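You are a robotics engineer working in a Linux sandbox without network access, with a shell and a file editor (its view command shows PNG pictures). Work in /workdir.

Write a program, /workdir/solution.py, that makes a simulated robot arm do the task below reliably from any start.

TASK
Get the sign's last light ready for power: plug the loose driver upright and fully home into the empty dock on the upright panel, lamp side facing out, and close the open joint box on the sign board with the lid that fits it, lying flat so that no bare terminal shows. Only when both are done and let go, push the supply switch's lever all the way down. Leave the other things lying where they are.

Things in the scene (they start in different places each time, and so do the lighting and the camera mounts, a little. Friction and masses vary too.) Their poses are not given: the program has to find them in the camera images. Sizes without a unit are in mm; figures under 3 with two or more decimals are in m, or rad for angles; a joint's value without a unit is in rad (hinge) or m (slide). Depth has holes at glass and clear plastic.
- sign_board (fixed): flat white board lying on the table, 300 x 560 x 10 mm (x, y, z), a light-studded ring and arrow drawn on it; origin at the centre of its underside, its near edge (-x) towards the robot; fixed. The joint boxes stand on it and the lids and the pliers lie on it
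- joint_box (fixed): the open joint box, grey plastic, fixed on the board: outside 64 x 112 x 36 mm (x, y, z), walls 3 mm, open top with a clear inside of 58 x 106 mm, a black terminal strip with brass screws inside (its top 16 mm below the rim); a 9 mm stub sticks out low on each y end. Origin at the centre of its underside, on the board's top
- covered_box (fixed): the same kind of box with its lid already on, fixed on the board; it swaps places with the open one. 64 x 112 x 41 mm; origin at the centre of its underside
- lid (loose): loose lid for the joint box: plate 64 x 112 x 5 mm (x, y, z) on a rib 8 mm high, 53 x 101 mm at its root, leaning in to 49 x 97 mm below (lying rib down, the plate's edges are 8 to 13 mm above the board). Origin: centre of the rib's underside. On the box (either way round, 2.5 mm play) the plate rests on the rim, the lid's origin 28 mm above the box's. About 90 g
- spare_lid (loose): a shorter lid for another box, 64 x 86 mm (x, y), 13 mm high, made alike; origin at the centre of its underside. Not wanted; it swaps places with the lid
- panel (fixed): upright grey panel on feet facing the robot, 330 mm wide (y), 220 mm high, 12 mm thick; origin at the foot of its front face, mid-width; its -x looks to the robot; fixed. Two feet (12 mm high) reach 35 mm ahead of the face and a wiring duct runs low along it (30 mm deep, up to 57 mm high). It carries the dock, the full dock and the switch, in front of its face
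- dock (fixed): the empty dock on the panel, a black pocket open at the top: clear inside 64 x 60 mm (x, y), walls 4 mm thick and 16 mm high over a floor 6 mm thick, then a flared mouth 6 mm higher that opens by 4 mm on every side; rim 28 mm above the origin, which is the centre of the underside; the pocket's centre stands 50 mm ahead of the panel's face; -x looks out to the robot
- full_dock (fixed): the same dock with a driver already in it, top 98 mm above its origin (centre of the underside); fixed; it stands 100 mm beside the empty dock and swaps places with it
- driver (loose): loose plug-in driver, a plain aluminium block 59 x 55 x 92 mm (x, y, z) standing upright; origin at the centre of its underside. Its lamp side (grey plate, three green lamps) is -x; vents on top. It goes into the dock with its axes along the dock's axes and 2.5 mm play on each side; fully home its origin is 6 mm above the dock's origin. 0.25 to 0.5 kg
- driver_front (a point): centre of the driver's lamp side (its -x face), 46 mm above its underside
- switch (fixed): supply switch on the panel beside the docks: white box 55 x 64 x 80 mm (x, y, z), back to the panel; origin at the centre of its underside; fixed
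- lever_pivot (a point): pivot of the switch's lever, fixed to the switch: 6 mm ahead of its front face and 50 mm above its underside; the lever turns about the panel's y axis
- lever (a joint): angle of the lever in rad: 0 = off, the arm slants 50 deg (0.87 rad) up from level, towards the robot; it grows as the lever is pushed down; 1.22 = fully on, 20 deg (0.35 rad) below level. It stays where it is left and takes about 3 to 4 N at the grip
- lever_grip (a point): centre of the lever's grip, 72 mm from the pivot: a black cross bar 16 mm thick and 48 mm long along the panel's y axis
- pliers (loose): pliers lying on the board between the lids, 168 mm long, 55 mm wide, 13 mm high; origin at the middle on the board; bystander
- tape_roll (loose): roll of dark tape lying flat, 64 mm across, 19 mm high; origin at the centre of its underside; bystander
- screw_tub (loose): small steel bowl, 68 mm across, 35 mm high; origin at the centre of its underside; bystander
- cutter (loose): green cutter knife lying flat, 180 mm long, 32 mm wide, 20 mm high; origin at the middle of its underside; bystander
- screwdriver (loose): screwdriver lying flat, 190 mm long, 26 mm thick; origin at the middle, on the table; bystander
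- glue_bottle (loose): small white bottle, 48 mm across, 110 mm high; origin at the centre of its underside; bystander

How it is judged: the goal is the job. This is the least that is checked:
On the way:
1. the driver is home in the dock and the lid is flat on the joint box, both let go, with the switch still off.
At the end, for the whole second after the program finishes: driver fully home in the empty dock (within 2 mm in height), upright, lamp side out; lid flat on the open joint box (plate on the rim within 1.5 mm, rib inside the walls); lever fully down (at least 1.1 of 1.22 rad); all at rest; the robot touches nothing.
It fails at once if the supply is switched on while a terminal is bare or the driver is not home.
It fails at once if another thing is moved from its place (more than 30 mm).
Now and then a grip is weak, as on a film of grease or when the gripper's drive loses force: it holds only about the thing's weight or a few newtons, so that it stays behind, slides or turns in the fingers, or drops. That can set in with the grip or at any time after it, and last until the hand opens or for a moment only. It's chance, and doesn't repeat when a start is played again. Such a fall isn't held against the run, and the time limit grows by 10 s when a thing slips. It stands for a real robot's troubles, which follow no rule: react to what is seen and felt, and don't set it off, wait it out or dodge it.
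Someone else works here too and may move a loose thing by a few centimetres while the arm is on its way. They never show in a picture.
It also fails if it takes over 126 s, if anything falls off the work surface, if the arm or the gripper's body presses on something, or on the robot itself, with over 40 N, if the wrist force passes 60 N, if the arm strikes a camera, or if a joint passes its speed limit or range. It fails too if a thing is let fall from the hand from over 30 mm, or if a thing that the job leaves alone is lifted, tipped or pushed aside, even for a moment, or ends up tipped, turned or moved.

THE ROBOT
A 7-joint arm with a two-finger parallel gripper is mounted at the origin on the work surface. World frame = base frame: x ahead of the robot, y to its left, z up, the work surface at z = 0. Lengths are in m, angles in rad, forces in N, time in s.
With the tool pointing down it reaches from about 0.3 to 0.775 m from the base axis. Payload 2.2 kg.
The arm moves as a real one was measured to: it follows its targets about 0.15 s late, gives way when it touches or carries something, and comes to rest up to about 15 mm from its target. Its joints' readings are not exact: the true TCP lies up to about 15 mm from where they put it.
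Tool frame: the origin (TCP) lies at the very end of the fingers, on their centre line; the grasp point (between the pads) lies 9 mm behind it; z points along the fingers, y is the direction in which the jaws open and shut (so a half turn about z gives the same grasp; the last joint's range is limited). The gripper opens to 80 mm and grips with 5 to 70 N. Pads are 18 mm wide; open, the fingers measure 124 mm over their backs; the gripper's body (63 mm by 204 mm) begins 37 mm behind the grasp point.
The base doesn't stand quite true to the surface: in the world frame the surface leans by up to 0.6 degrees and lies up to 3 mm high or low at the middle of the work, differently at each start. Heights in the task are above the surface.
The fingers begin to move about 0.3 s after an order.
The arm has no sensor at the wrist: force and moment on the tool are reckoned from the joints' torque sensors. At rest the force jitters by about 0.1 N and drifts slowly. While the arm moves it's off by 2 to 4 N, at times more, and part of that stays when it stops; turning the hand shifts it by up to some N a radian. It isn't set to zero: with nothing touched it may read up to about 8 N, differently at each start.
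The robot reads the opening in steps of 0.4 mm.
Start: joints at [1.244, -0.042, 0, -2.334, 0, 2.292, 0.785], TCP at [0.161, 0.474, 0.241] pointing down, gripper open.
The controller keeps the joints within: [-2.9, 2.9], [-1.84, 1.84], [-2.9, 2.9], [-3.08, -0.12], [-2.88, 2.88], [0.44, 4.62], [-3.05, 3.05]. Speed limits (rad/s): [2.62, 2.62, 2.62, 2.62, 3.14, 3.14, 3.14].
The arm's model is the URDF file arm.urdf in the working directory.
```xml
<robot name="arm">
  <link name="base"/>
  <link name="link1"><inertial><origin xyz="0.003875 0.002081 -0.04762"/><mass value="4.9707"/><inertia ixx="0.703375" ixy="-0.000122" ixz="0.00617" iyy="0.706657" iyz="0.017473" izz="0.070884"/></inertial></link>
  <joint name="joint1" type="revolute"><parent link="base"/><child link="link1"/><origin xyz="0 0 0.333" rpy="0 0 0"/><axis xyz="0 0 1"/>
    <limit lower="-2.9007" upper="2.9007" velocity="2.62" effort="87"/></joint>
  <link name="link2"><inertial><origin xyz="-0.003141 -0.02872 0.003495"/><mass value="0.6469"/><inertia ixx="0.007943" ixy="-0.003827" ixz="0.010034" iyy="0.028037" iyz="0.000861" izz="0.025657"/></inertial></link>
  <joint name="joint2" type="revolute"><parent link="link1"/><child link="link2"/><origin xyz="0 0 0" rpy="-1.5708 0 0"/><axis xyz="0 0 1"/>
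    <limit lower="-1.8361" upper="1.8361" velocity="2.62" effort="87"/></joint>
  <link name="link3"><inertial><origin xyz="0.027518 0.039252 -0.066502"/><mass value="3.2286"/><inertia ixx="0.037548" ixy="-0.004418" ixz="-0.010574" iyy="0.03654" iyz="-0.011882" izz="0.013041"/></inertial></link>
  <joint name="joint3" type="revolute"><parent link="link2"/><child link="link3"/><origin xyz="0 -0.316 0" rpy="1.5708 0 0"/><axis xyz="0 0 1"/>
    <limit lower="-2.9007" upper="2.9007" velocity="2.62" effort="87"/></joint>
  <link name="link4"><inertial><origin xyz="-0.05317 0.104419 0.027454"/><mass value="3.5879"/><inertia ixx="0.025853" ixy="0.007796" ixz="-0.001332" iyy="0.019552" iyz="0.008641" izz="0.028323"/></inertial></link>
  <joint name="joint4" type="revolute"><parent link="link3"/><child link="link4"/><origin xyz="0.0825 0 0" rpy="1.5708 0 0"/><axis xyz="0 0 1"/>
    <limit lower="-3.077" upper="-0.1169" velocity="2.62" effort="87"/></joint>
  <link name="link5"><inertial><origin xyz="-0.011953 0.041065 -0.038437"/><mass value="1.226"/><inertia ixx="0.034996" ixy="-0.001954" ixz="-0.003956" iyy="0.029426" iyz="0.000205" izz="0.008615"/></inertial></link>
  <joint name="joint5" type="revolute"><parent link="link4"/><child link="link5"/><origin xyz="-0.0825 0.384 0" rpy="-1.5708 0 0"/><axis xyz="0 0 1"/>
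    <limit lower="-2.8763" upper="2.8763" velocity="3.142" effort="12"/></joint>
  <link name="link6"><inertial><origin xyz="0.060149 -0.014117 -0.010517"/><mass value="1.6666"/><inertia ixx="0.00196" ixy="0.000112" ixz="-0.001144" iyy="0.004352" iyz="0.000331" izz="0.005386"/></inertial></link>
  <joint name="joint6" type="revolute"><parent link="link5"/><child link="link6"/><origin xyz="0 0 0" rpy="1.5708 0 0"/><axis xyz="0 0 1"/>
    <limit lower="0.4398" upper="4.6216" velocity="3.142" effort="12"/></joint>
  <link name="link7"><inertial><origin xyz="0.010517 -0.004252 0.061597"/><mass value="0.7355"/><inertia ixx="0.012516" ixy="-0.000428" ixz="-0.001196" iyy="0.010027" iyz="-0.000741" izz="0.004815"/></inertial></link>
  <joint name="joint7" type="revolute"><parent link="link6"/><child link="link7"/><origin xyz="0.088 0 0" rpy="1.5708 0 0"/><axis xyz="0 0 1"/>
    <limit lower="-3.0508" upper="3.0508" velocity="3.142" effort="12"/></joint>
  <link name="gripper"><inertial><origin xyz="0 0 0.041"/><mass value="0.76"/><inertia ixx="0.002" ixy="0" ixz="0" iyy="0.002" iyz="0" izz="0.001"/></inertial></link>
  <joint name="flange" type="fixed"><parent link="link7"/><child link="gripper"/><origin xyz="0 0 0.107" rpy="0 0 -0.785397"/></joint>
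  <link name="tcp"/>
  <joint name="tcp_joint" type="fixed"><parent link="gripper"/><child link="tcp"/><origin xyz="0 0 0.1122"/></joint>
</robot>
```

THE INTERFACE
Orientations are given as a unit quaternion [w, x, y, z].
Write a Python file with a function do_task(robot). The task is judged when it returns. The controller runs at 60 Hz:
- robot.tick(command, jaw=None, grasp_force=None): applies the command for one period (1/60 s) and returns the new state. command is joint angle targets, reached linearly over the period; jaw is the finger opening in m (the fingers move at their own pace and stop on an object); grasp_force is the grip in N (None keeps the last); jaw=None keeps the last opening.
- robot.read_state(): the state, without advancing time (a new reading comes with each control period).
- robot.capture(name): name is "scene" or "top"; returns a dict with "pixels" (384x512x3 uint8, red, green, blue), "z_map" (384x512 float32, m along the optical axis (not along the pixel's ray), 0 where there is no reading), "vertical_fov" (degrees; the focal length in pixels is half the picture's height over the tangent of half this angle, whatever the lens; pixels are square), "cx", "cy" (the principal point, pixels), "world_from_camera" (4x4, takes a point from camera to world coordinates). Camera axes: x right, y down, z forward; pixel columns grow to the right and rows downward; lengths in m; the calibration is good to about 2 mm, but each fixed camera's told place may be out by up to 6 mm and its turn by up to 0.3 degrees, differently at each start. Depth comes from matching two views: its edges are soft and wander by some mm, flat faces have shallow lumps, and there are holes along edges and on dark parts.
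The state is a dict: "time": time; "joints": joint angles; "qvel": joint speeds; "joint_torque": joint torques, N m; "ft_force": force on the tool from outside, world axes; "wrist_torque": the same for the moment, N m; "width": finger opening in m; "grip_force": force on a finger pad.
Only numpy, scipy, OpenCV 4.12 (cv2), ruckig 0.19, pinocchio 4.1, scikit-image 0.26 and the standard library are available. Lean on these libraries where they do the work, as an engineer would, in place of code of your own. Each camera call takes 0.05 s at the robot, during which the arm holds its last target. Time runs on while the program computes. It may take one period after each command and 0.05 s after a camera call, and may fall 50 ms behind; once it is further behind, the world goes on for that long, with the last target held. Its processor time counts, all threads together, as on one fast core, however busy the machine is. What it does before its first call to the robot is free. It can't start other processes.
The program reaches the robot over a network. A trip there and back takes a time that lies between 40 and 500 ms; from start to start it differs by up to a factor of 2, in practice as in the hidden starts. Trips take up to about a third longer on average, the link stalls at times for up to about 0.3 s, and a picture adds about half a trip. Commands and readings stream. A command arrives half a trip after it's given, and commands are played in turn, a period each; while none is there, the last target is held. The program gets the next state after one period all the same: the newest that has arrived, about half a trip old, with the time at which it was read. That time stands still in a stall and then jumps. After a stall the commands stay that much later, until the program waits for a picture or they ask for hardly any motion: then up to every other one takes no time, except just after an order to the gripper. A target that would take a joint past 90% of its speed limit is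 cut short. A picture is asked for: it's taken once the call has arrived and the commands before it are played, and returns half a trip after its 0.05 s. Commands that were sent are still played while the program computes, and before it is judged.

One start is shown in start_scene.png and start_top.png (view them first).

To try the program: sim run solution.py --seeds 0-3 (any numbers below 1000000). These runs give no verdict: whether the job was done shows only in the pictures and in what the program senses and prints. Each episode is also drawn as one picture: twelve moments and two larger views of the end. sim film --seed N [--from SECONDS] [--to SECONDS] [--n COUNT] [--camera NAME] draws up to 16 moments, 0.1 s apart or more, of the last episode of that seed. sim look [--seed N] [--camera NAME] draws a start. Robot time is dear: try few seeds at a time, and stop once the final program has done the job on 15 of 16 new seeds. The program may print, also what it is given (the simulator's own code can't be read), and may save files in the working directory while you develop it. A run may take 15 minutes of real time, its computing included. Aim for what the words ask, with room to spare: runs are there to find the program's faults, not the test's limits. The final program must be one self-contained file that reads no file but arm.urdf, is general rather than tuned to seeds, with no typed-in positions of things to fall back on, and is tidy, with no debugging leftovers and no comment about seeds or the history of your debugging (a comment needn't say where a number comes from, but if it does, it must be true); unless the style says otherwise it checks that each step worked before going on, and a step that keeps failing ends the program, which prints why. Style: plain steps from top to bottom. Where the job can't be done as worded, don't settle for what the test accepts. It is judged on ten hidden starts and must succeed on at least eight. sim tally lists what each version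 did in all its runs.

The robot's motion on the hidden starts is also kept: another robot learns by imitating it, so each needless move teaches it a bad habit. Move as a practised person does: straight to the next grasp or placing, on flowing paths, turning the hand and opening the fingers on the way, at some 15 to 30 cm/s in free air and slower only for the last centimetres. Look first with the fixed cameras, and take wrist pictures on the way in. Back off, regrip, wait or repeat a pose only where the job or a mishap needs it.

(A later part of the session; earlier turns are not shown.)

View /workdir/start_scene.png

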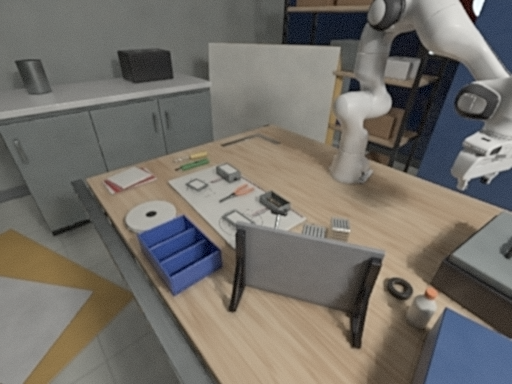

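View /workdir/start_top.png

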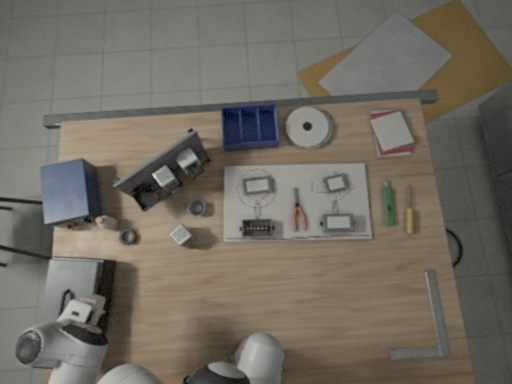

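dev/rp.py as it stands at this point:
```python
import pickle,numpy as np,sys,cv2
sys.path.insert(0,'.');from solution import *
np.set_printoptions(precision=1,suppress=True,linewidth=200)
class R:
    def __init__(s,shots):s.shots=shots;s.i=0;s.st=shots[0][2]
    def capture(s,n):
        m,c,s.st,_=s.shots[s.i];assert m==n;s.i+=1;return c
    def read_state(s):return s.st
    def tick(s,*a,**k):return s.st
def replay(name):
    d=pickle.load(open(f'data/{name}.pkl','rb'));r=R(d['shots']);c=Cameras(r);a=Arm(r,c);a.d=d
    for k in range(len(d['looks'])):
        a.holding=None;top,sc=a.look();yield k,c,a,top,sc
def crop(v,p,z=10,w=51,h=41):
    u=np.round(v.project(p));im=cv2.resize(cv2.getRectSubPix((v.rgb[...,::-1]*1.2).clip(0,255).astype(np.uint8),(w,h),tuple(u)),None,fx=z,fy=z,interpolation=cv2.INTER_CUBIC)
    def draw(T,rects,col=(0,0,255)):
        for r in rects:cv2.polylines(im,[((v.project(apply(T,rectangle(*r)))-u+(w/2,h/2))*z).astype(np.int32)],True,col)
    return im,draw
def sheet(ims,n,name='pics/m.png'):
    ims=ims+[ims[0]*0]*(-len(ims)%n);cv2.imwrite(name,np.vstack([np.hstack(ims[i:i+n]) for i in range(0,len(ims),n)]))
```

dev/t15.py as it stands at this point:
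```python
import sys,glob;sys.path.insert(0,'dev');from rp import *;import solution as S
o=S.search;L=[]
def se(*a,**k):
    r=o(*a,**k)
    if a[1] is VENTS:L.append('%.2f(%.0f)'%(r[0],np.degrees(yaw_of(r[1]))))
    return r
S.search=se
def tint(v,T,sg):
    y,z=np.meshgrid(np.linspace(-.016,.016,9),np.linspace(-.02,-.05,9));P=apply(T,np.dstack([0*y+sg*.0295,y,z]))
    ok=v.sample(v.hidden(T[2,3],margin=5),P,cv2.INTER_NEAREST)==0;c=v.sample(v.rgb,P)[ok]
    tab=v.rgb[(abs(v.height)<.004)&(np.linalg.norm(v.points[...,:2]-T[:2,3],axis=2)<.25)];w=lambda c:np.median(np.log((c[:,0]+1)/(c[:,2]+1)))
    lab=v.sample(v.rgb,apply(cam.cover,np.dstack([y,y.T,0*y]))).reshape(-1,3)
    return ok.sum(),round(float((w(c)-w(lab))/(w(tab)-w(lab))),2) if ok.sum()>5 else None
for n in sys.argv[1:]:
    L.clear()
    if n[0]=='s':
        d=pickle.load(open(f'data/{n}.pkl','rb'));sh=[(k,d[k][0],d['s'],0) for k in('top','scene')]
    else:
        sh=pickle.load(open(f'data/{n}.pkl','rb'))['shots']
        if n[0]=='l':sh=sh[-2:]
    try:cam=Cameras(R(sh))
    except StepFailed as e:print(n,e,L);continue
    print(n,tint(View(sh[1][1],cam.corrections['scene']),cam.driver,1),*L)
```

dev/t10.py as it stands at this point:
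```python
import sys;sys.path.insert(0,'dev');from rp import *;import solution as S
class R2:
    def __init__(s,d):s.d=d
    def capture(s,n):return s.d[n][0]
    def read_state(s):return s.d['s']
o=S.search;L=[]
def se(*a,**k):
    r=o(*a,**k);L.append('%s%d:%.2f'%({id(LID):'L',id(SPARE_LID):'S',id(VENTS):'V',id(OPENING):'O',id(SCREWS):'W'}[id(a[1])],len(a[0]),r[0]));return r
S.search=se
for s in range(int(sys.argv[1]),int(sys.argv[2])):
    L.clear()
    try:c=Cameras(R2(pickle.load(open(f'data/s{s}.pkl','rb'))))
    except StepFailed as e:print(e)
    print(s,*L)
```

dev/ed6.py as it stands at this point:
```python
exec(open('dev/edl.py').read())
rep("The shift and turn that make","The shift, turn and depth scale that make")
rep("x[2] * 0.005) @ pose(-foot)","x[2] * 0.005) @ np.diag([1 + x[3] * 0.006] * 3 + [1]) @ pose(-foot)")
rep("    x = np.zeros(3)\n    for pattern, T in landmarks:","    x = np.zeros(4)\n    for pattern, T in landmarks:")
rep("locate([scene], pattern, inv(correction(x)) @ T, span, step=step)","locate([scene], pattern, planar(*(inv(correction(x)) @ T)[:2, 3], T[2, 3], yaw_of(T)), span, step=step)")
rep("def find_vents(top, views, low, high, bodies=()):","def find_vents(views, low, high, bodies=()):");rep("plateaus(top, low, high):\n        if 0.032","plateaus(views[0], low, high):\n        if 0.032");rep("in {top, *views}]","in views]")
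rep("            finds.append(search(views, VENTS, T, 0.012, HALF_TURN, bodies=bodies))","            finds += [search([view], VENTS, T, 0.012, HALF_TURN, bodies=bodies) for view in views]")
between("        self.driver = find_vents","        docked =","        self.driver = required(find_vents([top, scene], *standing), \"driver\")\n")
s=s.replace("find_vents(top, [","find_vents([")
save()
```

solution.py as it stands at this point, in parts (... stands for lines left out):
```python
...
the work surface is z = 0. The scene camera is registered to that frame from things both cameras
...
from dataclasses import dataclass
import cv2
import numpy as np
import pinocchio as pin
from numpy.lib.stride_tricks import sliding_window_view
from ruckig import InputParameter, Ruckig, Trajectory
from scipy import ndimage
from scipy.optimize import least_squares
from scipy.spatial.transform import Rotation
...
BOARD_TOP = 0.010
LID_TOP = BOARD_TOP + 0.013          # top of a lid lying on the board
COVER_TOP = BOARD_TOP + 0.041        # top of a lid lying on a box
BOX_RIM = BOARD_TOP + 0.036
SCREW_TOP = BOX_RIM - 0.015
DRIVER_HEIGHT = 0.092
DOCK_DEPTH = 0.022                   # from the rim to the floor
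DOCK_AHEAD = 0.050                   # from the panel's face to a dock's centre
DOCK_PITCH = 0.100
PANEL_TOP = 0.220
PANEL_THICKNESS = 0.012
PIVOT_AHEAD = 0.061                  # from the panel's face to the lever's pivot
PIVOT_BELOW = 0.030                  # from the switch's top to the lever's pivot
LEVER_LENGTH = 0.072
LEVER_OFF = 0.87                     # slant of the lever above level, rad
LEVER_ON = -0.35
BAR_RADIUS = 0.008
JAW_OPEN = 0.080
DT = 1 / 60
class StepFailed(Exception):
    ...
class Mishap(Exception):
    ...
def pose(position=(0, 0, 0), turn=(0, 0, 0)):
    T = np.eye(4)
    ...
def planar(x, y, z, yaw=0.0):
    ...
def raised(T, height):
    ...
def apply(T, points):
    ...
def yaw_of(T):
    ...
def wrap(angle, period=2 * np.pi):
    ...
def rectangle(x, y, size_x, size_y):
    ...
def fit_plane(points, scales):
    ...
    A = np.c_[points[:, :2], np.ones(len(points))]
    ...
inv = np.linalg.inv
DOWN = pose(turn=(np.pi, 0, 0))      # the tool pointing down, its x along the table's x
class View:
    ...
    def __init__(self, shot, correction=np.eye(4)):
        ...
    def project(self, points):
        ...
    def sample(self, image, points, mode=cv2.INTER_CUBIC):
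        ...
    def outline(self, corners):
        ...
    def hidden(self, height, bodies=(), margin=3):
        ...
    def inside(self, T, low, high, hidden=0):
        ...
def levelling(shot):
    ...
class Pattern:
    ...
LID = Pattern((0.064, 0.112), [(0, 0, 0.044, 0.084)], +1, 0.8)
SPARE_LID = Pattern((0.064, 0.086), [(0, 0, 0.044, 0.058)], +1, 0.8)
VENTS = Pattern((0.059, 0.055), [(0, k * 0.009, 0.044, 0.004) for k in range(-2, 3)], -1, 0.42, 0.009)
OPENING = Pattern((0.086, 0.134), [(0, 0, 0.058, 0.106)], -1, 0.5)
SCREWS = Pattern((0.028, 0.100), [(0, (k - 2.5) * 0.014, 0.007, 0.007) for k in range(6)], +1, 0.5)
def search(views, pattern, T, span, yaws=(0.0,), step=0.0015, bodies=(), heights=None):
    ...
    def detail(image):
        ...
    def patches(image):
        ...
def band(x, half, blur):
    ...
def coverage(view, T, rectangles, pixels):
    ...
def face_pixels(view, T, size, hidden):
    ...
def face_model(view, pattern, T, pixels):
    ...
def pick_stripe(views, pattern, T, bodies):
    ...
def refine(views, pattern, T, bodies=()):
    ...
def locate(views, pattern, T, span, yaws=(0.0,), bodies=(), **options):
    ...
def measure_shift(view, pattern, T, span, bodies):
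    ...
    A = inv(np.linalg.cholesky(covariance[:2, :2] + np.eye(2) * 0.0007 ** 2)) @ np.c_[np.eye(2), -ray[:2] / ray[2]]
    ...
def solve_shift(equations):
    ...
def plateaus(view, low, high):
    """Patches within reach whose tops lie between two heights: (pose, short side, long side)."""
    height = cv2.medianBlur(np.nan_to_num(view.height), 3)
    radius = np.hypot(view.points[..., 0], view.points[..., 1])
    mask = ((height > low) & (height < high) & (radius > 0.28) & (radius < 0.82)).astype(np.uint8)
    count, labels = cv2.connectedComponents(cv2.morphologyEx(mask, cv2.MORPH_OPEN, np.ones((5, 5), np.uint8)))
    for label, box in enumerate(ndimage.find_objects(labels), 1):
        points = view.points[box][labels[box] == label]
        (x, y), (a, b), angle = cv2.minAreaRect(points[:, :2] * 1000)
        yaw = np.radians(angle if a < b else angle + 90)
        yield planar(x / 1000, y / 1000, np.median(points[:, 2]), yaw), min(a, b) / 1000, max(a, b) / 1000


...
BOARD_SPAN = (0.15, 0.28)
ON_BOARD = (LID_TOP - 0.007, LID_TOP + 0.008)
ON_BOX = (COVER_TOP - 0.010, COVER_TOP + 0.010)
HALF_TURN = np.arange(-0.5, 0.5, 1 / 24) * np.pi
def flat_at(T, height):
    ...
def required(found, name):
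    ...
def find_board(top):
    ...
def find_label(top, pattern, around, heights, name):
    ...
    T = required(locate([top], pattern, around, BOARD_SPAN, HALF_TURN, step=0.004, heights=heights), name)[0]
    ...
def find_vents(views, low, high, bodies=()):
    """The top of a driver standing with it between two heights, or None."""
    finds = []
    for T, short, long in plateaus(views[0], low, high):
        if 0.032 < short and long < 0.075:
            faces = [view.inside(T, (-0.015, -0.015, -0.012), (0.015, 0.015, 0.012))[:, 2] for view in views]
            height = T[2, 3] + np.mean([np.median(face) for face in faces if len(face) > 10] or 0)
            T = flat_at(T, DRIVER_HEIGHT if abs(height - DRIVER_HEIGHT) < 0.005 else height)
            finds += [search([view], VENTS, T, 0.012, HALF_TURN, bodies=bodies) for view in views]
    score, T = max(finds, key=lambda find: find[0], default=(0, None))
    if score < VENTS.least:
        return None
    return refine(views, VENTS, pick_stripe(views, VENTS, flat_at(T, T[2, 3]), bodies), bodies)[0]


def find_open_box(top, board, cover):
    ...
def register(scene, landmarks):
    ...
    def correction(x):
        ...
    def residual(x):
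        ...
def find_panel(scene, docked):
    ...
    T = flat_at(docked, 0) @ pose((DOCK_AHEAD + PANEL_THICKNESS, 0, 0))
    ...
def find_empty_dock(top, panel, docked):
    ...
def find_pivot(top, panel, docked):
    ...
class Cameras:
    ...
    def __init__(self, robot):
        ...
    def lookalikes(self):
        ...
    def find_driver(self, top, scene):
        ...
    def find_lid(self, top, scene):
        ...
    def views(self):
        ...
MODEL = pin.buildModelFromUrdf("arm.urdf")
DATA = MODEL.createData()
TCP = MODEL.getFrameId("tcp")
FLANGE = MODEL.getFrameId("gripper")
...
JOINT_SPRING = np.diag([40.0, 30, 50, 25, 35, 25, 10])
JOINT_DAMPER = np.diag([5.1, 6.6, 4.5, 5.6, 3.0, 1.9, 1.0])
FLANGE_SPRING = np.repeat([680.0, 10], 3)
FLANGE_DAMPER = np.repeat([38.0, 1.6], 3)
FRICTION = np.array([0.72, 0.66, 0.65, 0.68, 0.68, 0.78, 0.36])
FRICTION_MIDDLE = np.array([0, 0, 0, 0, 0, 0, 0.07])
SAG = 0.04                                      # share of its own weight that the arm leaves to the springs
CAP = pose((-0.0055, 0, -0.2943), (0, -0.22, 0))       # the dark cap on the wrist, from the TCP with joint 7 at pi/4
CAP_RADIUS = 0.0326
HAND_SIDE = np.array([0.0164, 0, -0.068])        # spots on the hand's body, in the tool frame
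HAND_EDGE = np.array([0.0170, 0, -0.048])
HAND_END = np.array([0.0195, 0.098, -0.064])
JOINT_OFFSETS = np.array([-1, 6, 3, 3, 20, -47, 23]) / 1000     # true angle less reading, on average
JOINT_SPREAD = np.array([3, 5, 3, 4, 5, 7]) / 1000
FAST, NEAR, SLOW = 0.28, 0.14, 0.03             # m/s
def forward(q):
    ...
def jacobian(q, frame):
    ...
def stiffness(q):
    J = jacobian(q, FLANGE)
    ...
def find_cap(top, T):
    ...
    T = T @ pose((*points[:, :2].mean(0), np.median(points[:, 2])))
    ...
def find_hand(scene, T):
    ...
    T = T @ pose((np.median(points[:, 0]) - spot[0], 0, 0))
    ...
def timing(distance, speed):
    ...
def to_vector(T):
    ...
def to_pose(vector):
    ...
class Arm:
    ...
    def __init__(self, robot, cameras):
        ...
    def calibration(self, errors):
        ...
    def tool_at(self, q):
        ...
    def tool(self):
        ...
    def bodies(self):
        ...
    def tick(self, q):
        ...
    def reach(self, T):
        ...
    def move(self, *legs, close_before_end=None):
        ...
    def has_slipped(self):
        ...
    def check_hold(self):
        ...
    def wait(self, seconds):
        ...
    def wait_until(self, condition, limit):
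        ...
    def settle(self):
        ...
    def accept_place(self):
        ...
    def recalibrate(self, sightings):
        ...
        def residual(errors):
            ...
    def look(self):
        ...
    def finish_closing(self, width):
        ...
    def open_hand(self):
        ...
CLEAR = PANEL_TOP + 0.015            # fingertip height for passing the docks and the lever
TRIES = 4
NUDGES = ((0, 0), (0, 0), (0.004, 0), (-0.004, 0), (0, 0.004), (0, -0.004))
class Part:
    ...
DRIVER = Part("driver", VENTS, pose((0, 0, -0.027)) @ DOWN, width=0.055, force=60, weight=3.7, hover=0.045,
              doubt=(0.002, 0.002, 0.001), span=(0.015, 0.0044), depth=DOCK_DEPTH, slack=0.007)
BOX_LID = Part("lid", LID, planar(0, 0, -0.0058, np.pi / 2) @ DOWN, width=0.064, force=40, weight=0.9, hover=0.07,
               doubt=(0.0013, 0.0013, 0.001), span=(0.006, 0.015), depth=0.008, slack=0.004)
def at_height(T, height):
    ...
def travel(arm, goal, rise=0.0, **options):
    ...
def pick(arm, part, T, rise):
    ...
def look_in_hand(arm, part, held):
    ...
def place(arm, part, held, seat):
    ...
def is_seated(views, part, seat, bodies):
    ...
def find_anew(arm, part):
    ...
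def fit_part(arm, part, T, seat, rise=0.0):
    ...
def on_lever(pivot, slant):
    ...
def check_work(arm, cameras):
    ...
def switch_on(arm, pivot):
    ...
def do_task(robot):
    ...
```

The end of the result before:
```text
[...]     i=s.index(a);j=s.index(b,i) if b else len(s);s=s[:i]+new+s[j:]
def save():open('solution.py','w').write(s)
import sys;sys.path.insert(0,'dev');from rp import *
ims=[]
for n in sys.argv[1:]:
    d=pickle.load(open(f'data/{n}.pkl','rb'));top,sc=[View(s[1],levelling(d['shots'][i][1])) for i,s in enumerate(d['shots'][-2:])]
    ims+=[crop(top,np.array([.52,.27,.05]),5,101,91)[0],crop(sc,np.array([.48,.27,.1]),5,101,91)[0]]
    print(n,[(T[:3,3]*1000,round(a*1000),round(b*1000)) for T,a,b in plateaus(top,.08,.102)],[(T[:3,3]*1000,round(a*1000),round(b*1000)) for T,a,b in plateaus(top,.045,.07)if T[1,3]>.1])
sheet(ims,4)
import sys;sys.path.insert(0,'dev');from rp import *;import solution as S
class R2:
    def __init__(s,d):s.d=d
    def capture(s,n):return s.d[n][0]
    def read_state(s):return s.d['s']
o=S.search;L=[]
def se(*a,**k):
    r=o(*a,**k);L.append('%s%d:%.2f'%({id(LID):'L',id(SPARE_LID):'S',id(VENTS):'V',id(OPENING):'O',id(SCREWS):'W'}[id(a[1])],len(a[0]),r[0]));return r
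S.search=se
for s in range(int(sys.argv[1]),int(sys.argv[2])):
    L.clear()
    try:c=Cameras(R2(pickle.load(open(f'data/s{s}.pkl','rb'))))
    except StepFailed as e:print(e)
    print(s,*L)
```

```bash
cd /workdir && export OMP_NUM_THREADS=1 OPENBLAS_NUM_THREADS=1; cat > dev/t16.py <<'E'
import sys,glob;sys.path.insert(0,'dev');from rp import *;import solution as S
ims=[]
for n in sys.argv[1:]:
    d=pickle.load(open(f'data/{n}.pkl','rb'))
    sh=d['shots'][0][1];top=View(sh,levelling(sh))
    print(n,[(T[:3,3]*1000,round(a*1000),round(b*1000)) if np.isfinite(a) else 'nan' for T,a,b in plateaus(top,.08,.102)])
    p=np.array([.418,.248,.092]);ims.append(crop(top,p)[0])
    u=np.round(top.project(p)).astype(int);print(np.nan_to_num(top.height[u[1]-14:u[1]+15,u[0]-14:u[0]+15]*1000).astype(int))
    sc=View(d['shots'][1][1],levelling(d['shots'][1][1]));ims.append(crop(sc,p)[0])
sheet(ims,2)
E
python dev/t16.py f28
```

View /workdir/pics/m.png

```text
f28 [(array([620.6, 285.2,  97.4]), 62, 72), (array([507.6, 500.3,  89.8]), 10, 19), (array([416.4, 257.7,  91.2]), 23, 37), (array([305.5, 518.6,  94.5]), 8, 15)]
[[  0 -11   0  -4  -3   0  -2   0  -4   0  -4  -5   2  -4   0  -4  -2   6   1   1   4   2   3   3   3   5  -4  -3   0]
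 [ -4  -2  -3   0  -6  -7  -2   1   3   0  -2  -3  -1  -3   0  -2   0   2   5   3   5   1   4   2   4   0   0   2  -2]
 [ -9  -6   0   0   0   0   0  -2  -4   0   2   0   3   0   0   8   8   8   7   8   1   0   1   0   0  -5  -4  -5  -2]
 [ -4  -1   3  -4   2  -3  -3   0  -3  -2  -3   6   3  11  14   0   0  28  20  13   6  -1  -1   4   1  -1   0  -3  -5]
 [ -2  -8  -5  -3   0  -1  -3   0   0  -3   6  11  15   0   0   0   0   0  39  25   9  -1   1  -3  -3  -1  -3   2  -2]
 [ -2   0  -5  -4   2   4   3   0   8  11  19  27   0   0  61  75  72  70  52  35  18   6  -2   0  -3  -1   0   0  -2]
 [ -8  -4   1   5   0   1   2   8  12  20  42   0  70  78  87  87  85  81  73  52  29  11  -2   0   0  -4  -2  -3   0]
 [ -4   0  -1   2   3   7   9  22  30   0  62  81  86  88  88  89  88  91  75  64  46  19   8   6   1   0   2   2  -6]
 [ -4  -4   0   7  12  22   0   0   0  66  80  84  88  91  91  89  92  92  86  76  56  29  12   7  -1   1   0  -2   0]
 [ -3  -4   7  16  35   0   0  67  75  83  87  89  87  92  91  93  97  95  93  82  64  45  16   7   2   4   1  -1  -2]
 [ -6  -1  11   0   0  65  76  85  88  84  91   0  92  92  93   0  95  98  90  90  74  52  24  11   9   0   0   4  -2]
 [  2   2   7   0   0  71  86  88  86  90  88  90  92  89  94  93  93  93  98  96  87  69  34  12   6  -5   3  -2  -3]
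 [ -3  -2   1  16   0  65  87  80  92  94  93  87  90  89  95  91  95  99  90  89  87  72  46  21   8   0  -9  -2   1]
 [ -6  -4  -1  11   0   0  79  84  90  89  89  90  94  90  90  92  97  95  98  94 100  78  55  33   9   5   0  -6  -3]
 [ -2  -2  -3   0  21  43  70  85  84  91  92  95  91  90  91 100  96  94  95  96  90  82  63  35  17   4  -1  -2  -1]
 [  0   2  -7   2   8   0  64  80  92  90  93  92  90  90  98  99  89   0  93  94  91  83  67  50  21   6   1   0  -8]
 [ -8   5  -1  -2   0  16  42  75  85  90  94  91  89  92   0  93  96  92  93  93  86  86  75  55  42  14   9  -4  -1]
 [  0  -4  -6  -1  -1   2   0  57  83  82  94  94  97   0  96 100  91  94  89  92  87  82  75  61  38  25  13   3   0]
 [ -4  -6  -2  -6  -3   5  20  50  70  84  87  90  94  96  97  92  94  91  91  86  79  79  71  56  41  33  16   7  -4]
 [  0  -4  -6  -4  -7   0  14   0   0  79  90  93  94  97  93  97  94  90  82  76  78  71  58  48  41  25  12   2   0]
 [ -1  -2   0  -3  -4  -5  12   0   0  66  86  89  90  90  94  90  85  84  78  71  63   0  46  34  26  13   5   1  -1]
 [ -3  -4  -3  -6  -2  -1   3   0   0  66  83  91  92  89  87  90  78  76  71  61  52  45  33  17  19   8   0  -3   1]
 [ -6   0  -4  -2  -9  -2   0  10  31  62  83  89  85  90  82  76  69   0   0  51  43  32  21  20   4   1   0  -1  -5]
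 [  4  -4  -3  -3  -2  -3   0   9  34   0  75  78  80  75  69   0   0  44  45  38  32  24  14   7   1   1  -3  -5  -4]
 [ -2   1   2   1  -1   0  -4   5  29   0  65  69  66  60  55  45  39  32  29  23  16  12  10   5   1   1   0  -1  -1]
 [  1   0  -1   0   0  -2   0   5  19  34   0   0  51  45  38  29  27  21  15  10  10   4   1   2   0   1   0  -1   3]
 [  1  -3   1  -7  -4  -2  -7  -6   7  17   0   0   0  20  20  16  16  13   7   4   2   0   2   0   2   0   0   0  -1]
 [  2  -4  -5  -3   0  -8   1  -5  -4   0   7  11   9   9  11   6   4   7   3   2   3   1  -1   2   3   0   0   0   0]
 [  2  -3   0  -3  -4   3  -3  -4  -1   3   1   0   1   0   7   2   4   4   2   1   0   0   0   3   1   3  -4  -1   0]]
```

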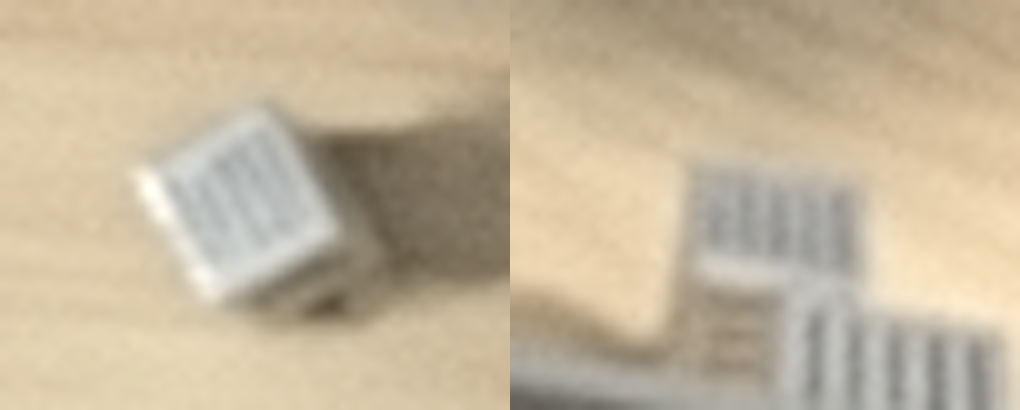

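```bash
cd /workdir && export OMP_NUM_THREADS=1 OPENBLAS_NUM_THREADS=1; cat > dev/ed7.py <<'E'
exec(open('dev/edl.py').read())
between("    height = cv2.medianBlur(np.nan_to_num(view.height), 3)","        (x, y), (a, b), angle",'''    height = cv2.medianBlur(np.nan_to_num(view.height), 3)       # bridges small holes
    radius = np.hypot(view.points[..., 0], view.points[..., 1])
    mask = ((height > low) & (height < high) & ~(radius < 0.28) & ~(radius > 0.82)).astype(np.uint8)
    labels = cv2.connectedComponents(cv2.morphologyEx(mask, cv2.MORPH_OPEN, np.ones((5, 5), np.uint8)))[1]
    for label, box in enumerate(ndimage.find_objects(labels), 1):
        points = view.points[box][(labels[box] == label) & (np.abs(view.height[box] - height[box]) < 0.01)]
        if len(points) < 10:
            continue
''')
rep("0.032 < short and long < 0.075","0.025 < short and long < 0.085")
save()
E
python dev/ed7.py; python dev/t16.py f28 | head -1; python dev/t15.py f25 f26 f27 f28 $(for i in $(seq 0 24); do echo r$i; done); python dev/t10.py 0 16
```

```text
f28 [(array([620.6, 285.2,  97.4]), 62, 72), (array([507.6, 500.3,  89.8]), 10, 19), (array([417.9, 251. ,  91.4]), 50, 52), (array([305.5, 518.6,  94.5]), 8, 15)]
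f25 (np.int64(49), 0.58) 0.22(132) 0.63(34) 0.72(34) 0.22(132) 0.00(19) 0.63(34) 0.80(34) 0.64(29) 0.87(29)
f26 (np.int64(32), 0.92) 0.23(18) 0.54(13) 0.82(10) 0.23(18) 0.00(-64) 0.54(13) 0.87(13) 0.61(26) 0.88(26)
f27 (np.int64(0), None) 0.37(34) 0.57(34) 0.59(32) 0.37(34) 0.07(-78) 0.57(34) 0.57(34) 0.62(35) 0.82(35)
f28 (np.int64(24), 0.74) 0.24(-54) 0.63(35) 0.72(35) 0.24(-54) 0.00(88) 0.63(35) 0.77(35) 0.62(29) 0.90(29)
r0 (np.int64(61), 0.92) 0.21(-120) 0.74(35) 0.78(35) 0.21(-120) 0.00(-23) 0.74(35) 0.79(35) 0.72(29) 0.92(29)
r1 (np.int64(37), 0.55) 0.26(-57) 0.61(19) 0.72(19) 0.26(-57) 0.00(-79) 0.61(19) 0.71(19) 0.59(24) 0.86(24)
r2 (np.int64(70), 0.99) 0.24(69) 0.51(12) 0.68(12) 0.24(69) 0.00(69) 0.51(12) 0.75(12) 0.58(23) 0.88(23)
r3 (np.int64(62), 0.76) 0.23(35) 0.58(32) 0.65(31) 0.23(35) 0.00(170) 0.58(32) 0.67(32) 0.54(-151) 0.83(22)
r4 (np.int64(81), 0.95) 0.23(28) 0.46(5) 0.44(2) 0.23(28) 0.00(-32) 0.46(5) 0.60(12) 0.61(28) 0.92(28)
r5 (np.int64(81), 0.8) 0.22(24) 0.61(24) 0.82(20) 0.22(24) 0.00(-74) 0.61(24) 0.83(24) 0.68(-149) 0.84(-149)
r6 (np.int64(1), None) 0.26(115) 0.66(34) 0.81(35) 0.26(115) 0.00(93) 0.66(34) 0.76(34) 0.68(23) 0.91(23)
r7 (np.int64(38), 0.8) 0.27(33) 0.64(28) 0.82(28) 0.27(33) 0.01(93) 0.64(28) 0.84(28) 0.63(27) 0.85(27)
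r8 (np.int64(0), None) 0.20(33) 0.59(19) 0.71(19) 0.20(33) 0.00(78) 0.59(19) 0.72(19) 0.71(29) 0.90(29)
r9 (np.int64(17), 0.93) 0.27(-65) 0.67(-148) 0.78(29) 0.27(-65) 0.00(-65) 0.67(-148) 0.71(-148) 0.64(36) 0.88(29)
r10 (np.int64(49), 0.78) 0.21(99) 0.50(20) 0.75(19) 0.21(99) 0.00(92) 0.50(20) 0.73(20) 0.55(30) 0.89(30)
r11 (np.int64(35), 0.83) 0.26(144) 0.65(29) 0.77(27) 0.26(144) 0.00(174) 0.65(29) 0.80(29) 0.71(31) 0.80(31)
r12 (np.int64(81), 0.83) 0.25(-43) 0.66(29) 0.83(29) 0.25(-43) 0.00(-88) 0.66(29) 0.82(29) 0.62(25) 0.90(25)
r13 (np.int64(53), 0.78) 0.27(29) 0.58(23) 0.76(22) 0.27(29) 0.00(96) 0.58(23) 0.86(23) 0.67(31) 0.91(31)
r14 (np.int64(9), 0.75) 0.24(53) 0.53(13) 0.71(10) 0.24(53) 0.00(68) 0.53(13) 0.83(13) 0.67(29) 0.83(-159)
r15 (np.int64(4), None) 0.27(-34) 0.50(17) 0.71(16) 0.27(-34) 0.00(-64) 0.50(17) 0.68(17) 0.59(25) 0.88(25)
r16 (np.int64(41), 0.72) 0.22(32) 0.47(-4) 0.66(-3) 0.22(32) 0.00(167) 0.47(-4) 0.71(4) 0.63(29) 0.92(29)
r17 (np.int64(0), None) 0.25(-152) 0.56(14) 0.81(12) 0.25(-152) 0.00(-152) 0.56(14) 0.85(14) 0.64(26) 0.89(26)
r18 (np.int64(78), 0.83) 0.25(28) 0.52(29) 0.63(29) 0.25(28) 0.00(88) 0.52(29) 0.65(29) 0.63(29) 0.78(29)
r19 (np.int64(62), 0.69) 0.25(-30) 0.52(-1) 0.56(-2) 0.25(-30) 0.00(-60) 0.52(-1) 0.76(6) 0.69(27) 0.90(27)
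r20 (np.int64(18), 0.86) 0.27(32) 0.65(24) 0.74(26) 0.27(32) 0.00(-58) 0.65(24) 0.74(24) 0.65(30) 0.88(30)
r21 (np.int64(54), 1.04) 0.29(-81) 0.62(15) 0.65(16) 0.29(-81) 0.00(-149) 0.62(15) 0.68(15) 0.73(29) 0.74(29)
r22 (np.int64(20), 0.87) 0.30(34) 0.66(41) 0.73(39) 0.30(34) 0.00(-11) 0.66(41) 0.66(41) 0.60(-151) 0.90(-151)
r23 (np.int64(27), 0.77) 0.22(-53) 0.56(-152) 0.77(29) 0.22(-53) 0.01(-8) 0.56(-152) 0.76(-152) 0.71(30) 0.86(30)
r24 (np.int64(24), 0.92) 0.32(131) 0.51(9) 0.65(4) 0.32(131) 0.00(64) 0.51(9) 0.86(9) 0.65(26) 0.86(26)
0 L1:0.96 L1:0.97 S1:0.98 O1:0.80 W1:0.82 V1:0.21 V1:0.74 L1:0.97 L1:0.96 S1:0.99 V1:0.78 V1:0.21 V1:0.00 V1:0.74 V1:0.79 V1:0.72 V1:0.92
1 L1:0.96 L1:0.97 S1:0.95 O1:0.82 W1:0.91 V1:0.26 V1:0.61 L1:0.97 L1:0.97 S1:0.95 V1:0.72 V1:0.26 V1:0.00 V1:0.61 V1:0.71 V1:0.59 V1:0.86
2 L1:0.98 L1:0.95 S1:0.95 O1:0.79 W1:0.77 V1:0.24 V1:0.51 L1:0.97 L1:0.95 S1:0.96 V1:0.68 V1:0.24 V1:0.00 V1:0.51 V1:0.75 V1:0.58 V1:0.88
3 L1:0.96 L1:0.95 S1:0.97 O1:0.80 W1:0.77 V1:0.23 V1:0.58 L1:0.97 L1:0.89 S1:0.96 V1:0.65 V1:0.23 V1:0.00 V1:0.58 V1:0.67 V1:0.54 V1:0.83
4 L1:0.97 L1:0.98 S1:0.95 O1:0.85 W1:0.85 V1:0.23 V1:0.46 L1:0.97 L1:0.95 S1:0.97 V1:0.44 V1:0.23 V1:0.00 V1:0.46 V1:0.60 V1:0.61 V1:0.92
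5 L1:0.97 L1:0.96 S1:0.98 O1:0.74 W1:0.87 V1:0.22 V1:0.61 L1:0.95 L1:0.97 S1:0.95 V1:0.83 V1:0.22 V1:0.00 V1:0.61 V1:0.83 V1:0.68 V1:0.87
6 L1:0.97 L1:0.97 S1:0.98 O1:0.85 W1:0.85 V1:0.26 V1:0.66 L1:0.95 L1:0.96 S1:0.32 V1:0.81 V1:0.26 V1:0.00 V1:0.66 V1:0.76 V1:0.68 V1:0.91
7 L1:0.99 L1:0.97 S1:0.97 O1:0.82 W1:0.78 V1:0.27 V1:0.64 L1:0.97 L1:0.95 S1:0.77 V1:0.80 V1:0.27 V1:0.01 V1:0.64 V1:0.83 V1:0.63 V1:0.86
8 L1:0.97 L1:0.97 S1:0.95 O1:0.84 W1:0.81 V1:0.20 V1:0.59 L1:0.95 L1:0.94 S1:0.47 V1:0.71 V1:0.20 V1:0.00 V1:0.59 V1:0.72 V1:0.71 V1:0.90
9 L1:0.95 L1:0.97 S1:0.98 O1:0.73 W1:0.84 V1:0.27 V1:0.67 L1:0.93 L1:0.96 S1:0.95 V1:0.78 V1:0.27 V1:0.00 V1:0.67 V1:0.71 V1:0.64 V1:0.88
10 L1:0.96 L1:0.96 S1:0.95 O1:0.82 W1:0.88 V1:0.21 V1:0.50 L1:0.98 L1:0.95 S1:0.95 V1:0.75 V1:0.21 V1:0.00 V1:0.50 V1:0.73 V1:0.55 V1:0.89
11 L1:0.94 L1:0.97 S1:0.94 O1:0.76 W1:0.81 V1:0.26 V1:0.65 L1:0.93 L1:0.94 S1:0.90 V1:0.77 V1:0.26 V1:0.00 V1:0.65 V1:0.80 V1:0.71 V1:0.80
12 L1:0.96 L1:0.96 S1:0.96 O1:0.81 W1:0.88 V1:0.25 V1:0.66 L1:0.98 L1:0.94 S1:0.97 V1:0.83 V1:0.25 V1:0.00 V1:0.66 V1:0.82 V1:0.62 V1:0.90
13 L1:0.98 L1:0.97 S1:0.96 O1:0.67 W1:0.81 V1:0.27 V1:0.58 L1:0.97 L1:0.95 S1:0.28 V1:0.76 V1:0.27 V1:0.00 V1:0.58 V1:0.86 V1:0.67 V1:0.91
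14 L1:0.97 L1:0.97 S1:0.99 O1:0.78 W1:0.90 V1:0.24 V1:0.53 L1:0.95 L1:0.93 S1:0.95 V1:0.71 V1:0.24 V1:0.00 V1:0.53 V1:0.83 V1:0.67 V1:0.83
15 L1:0.97 L1:0.94 S1:0.96 O1:0.77 W1:0.90 V1:0.27 V1:0.50 L1:0.95 L1:0.95 S1:0.63 V1:0.71 V1:0.27 V1:0.00 V1:0.50 V1:0.68 V1:0.59 V1:0.88
```

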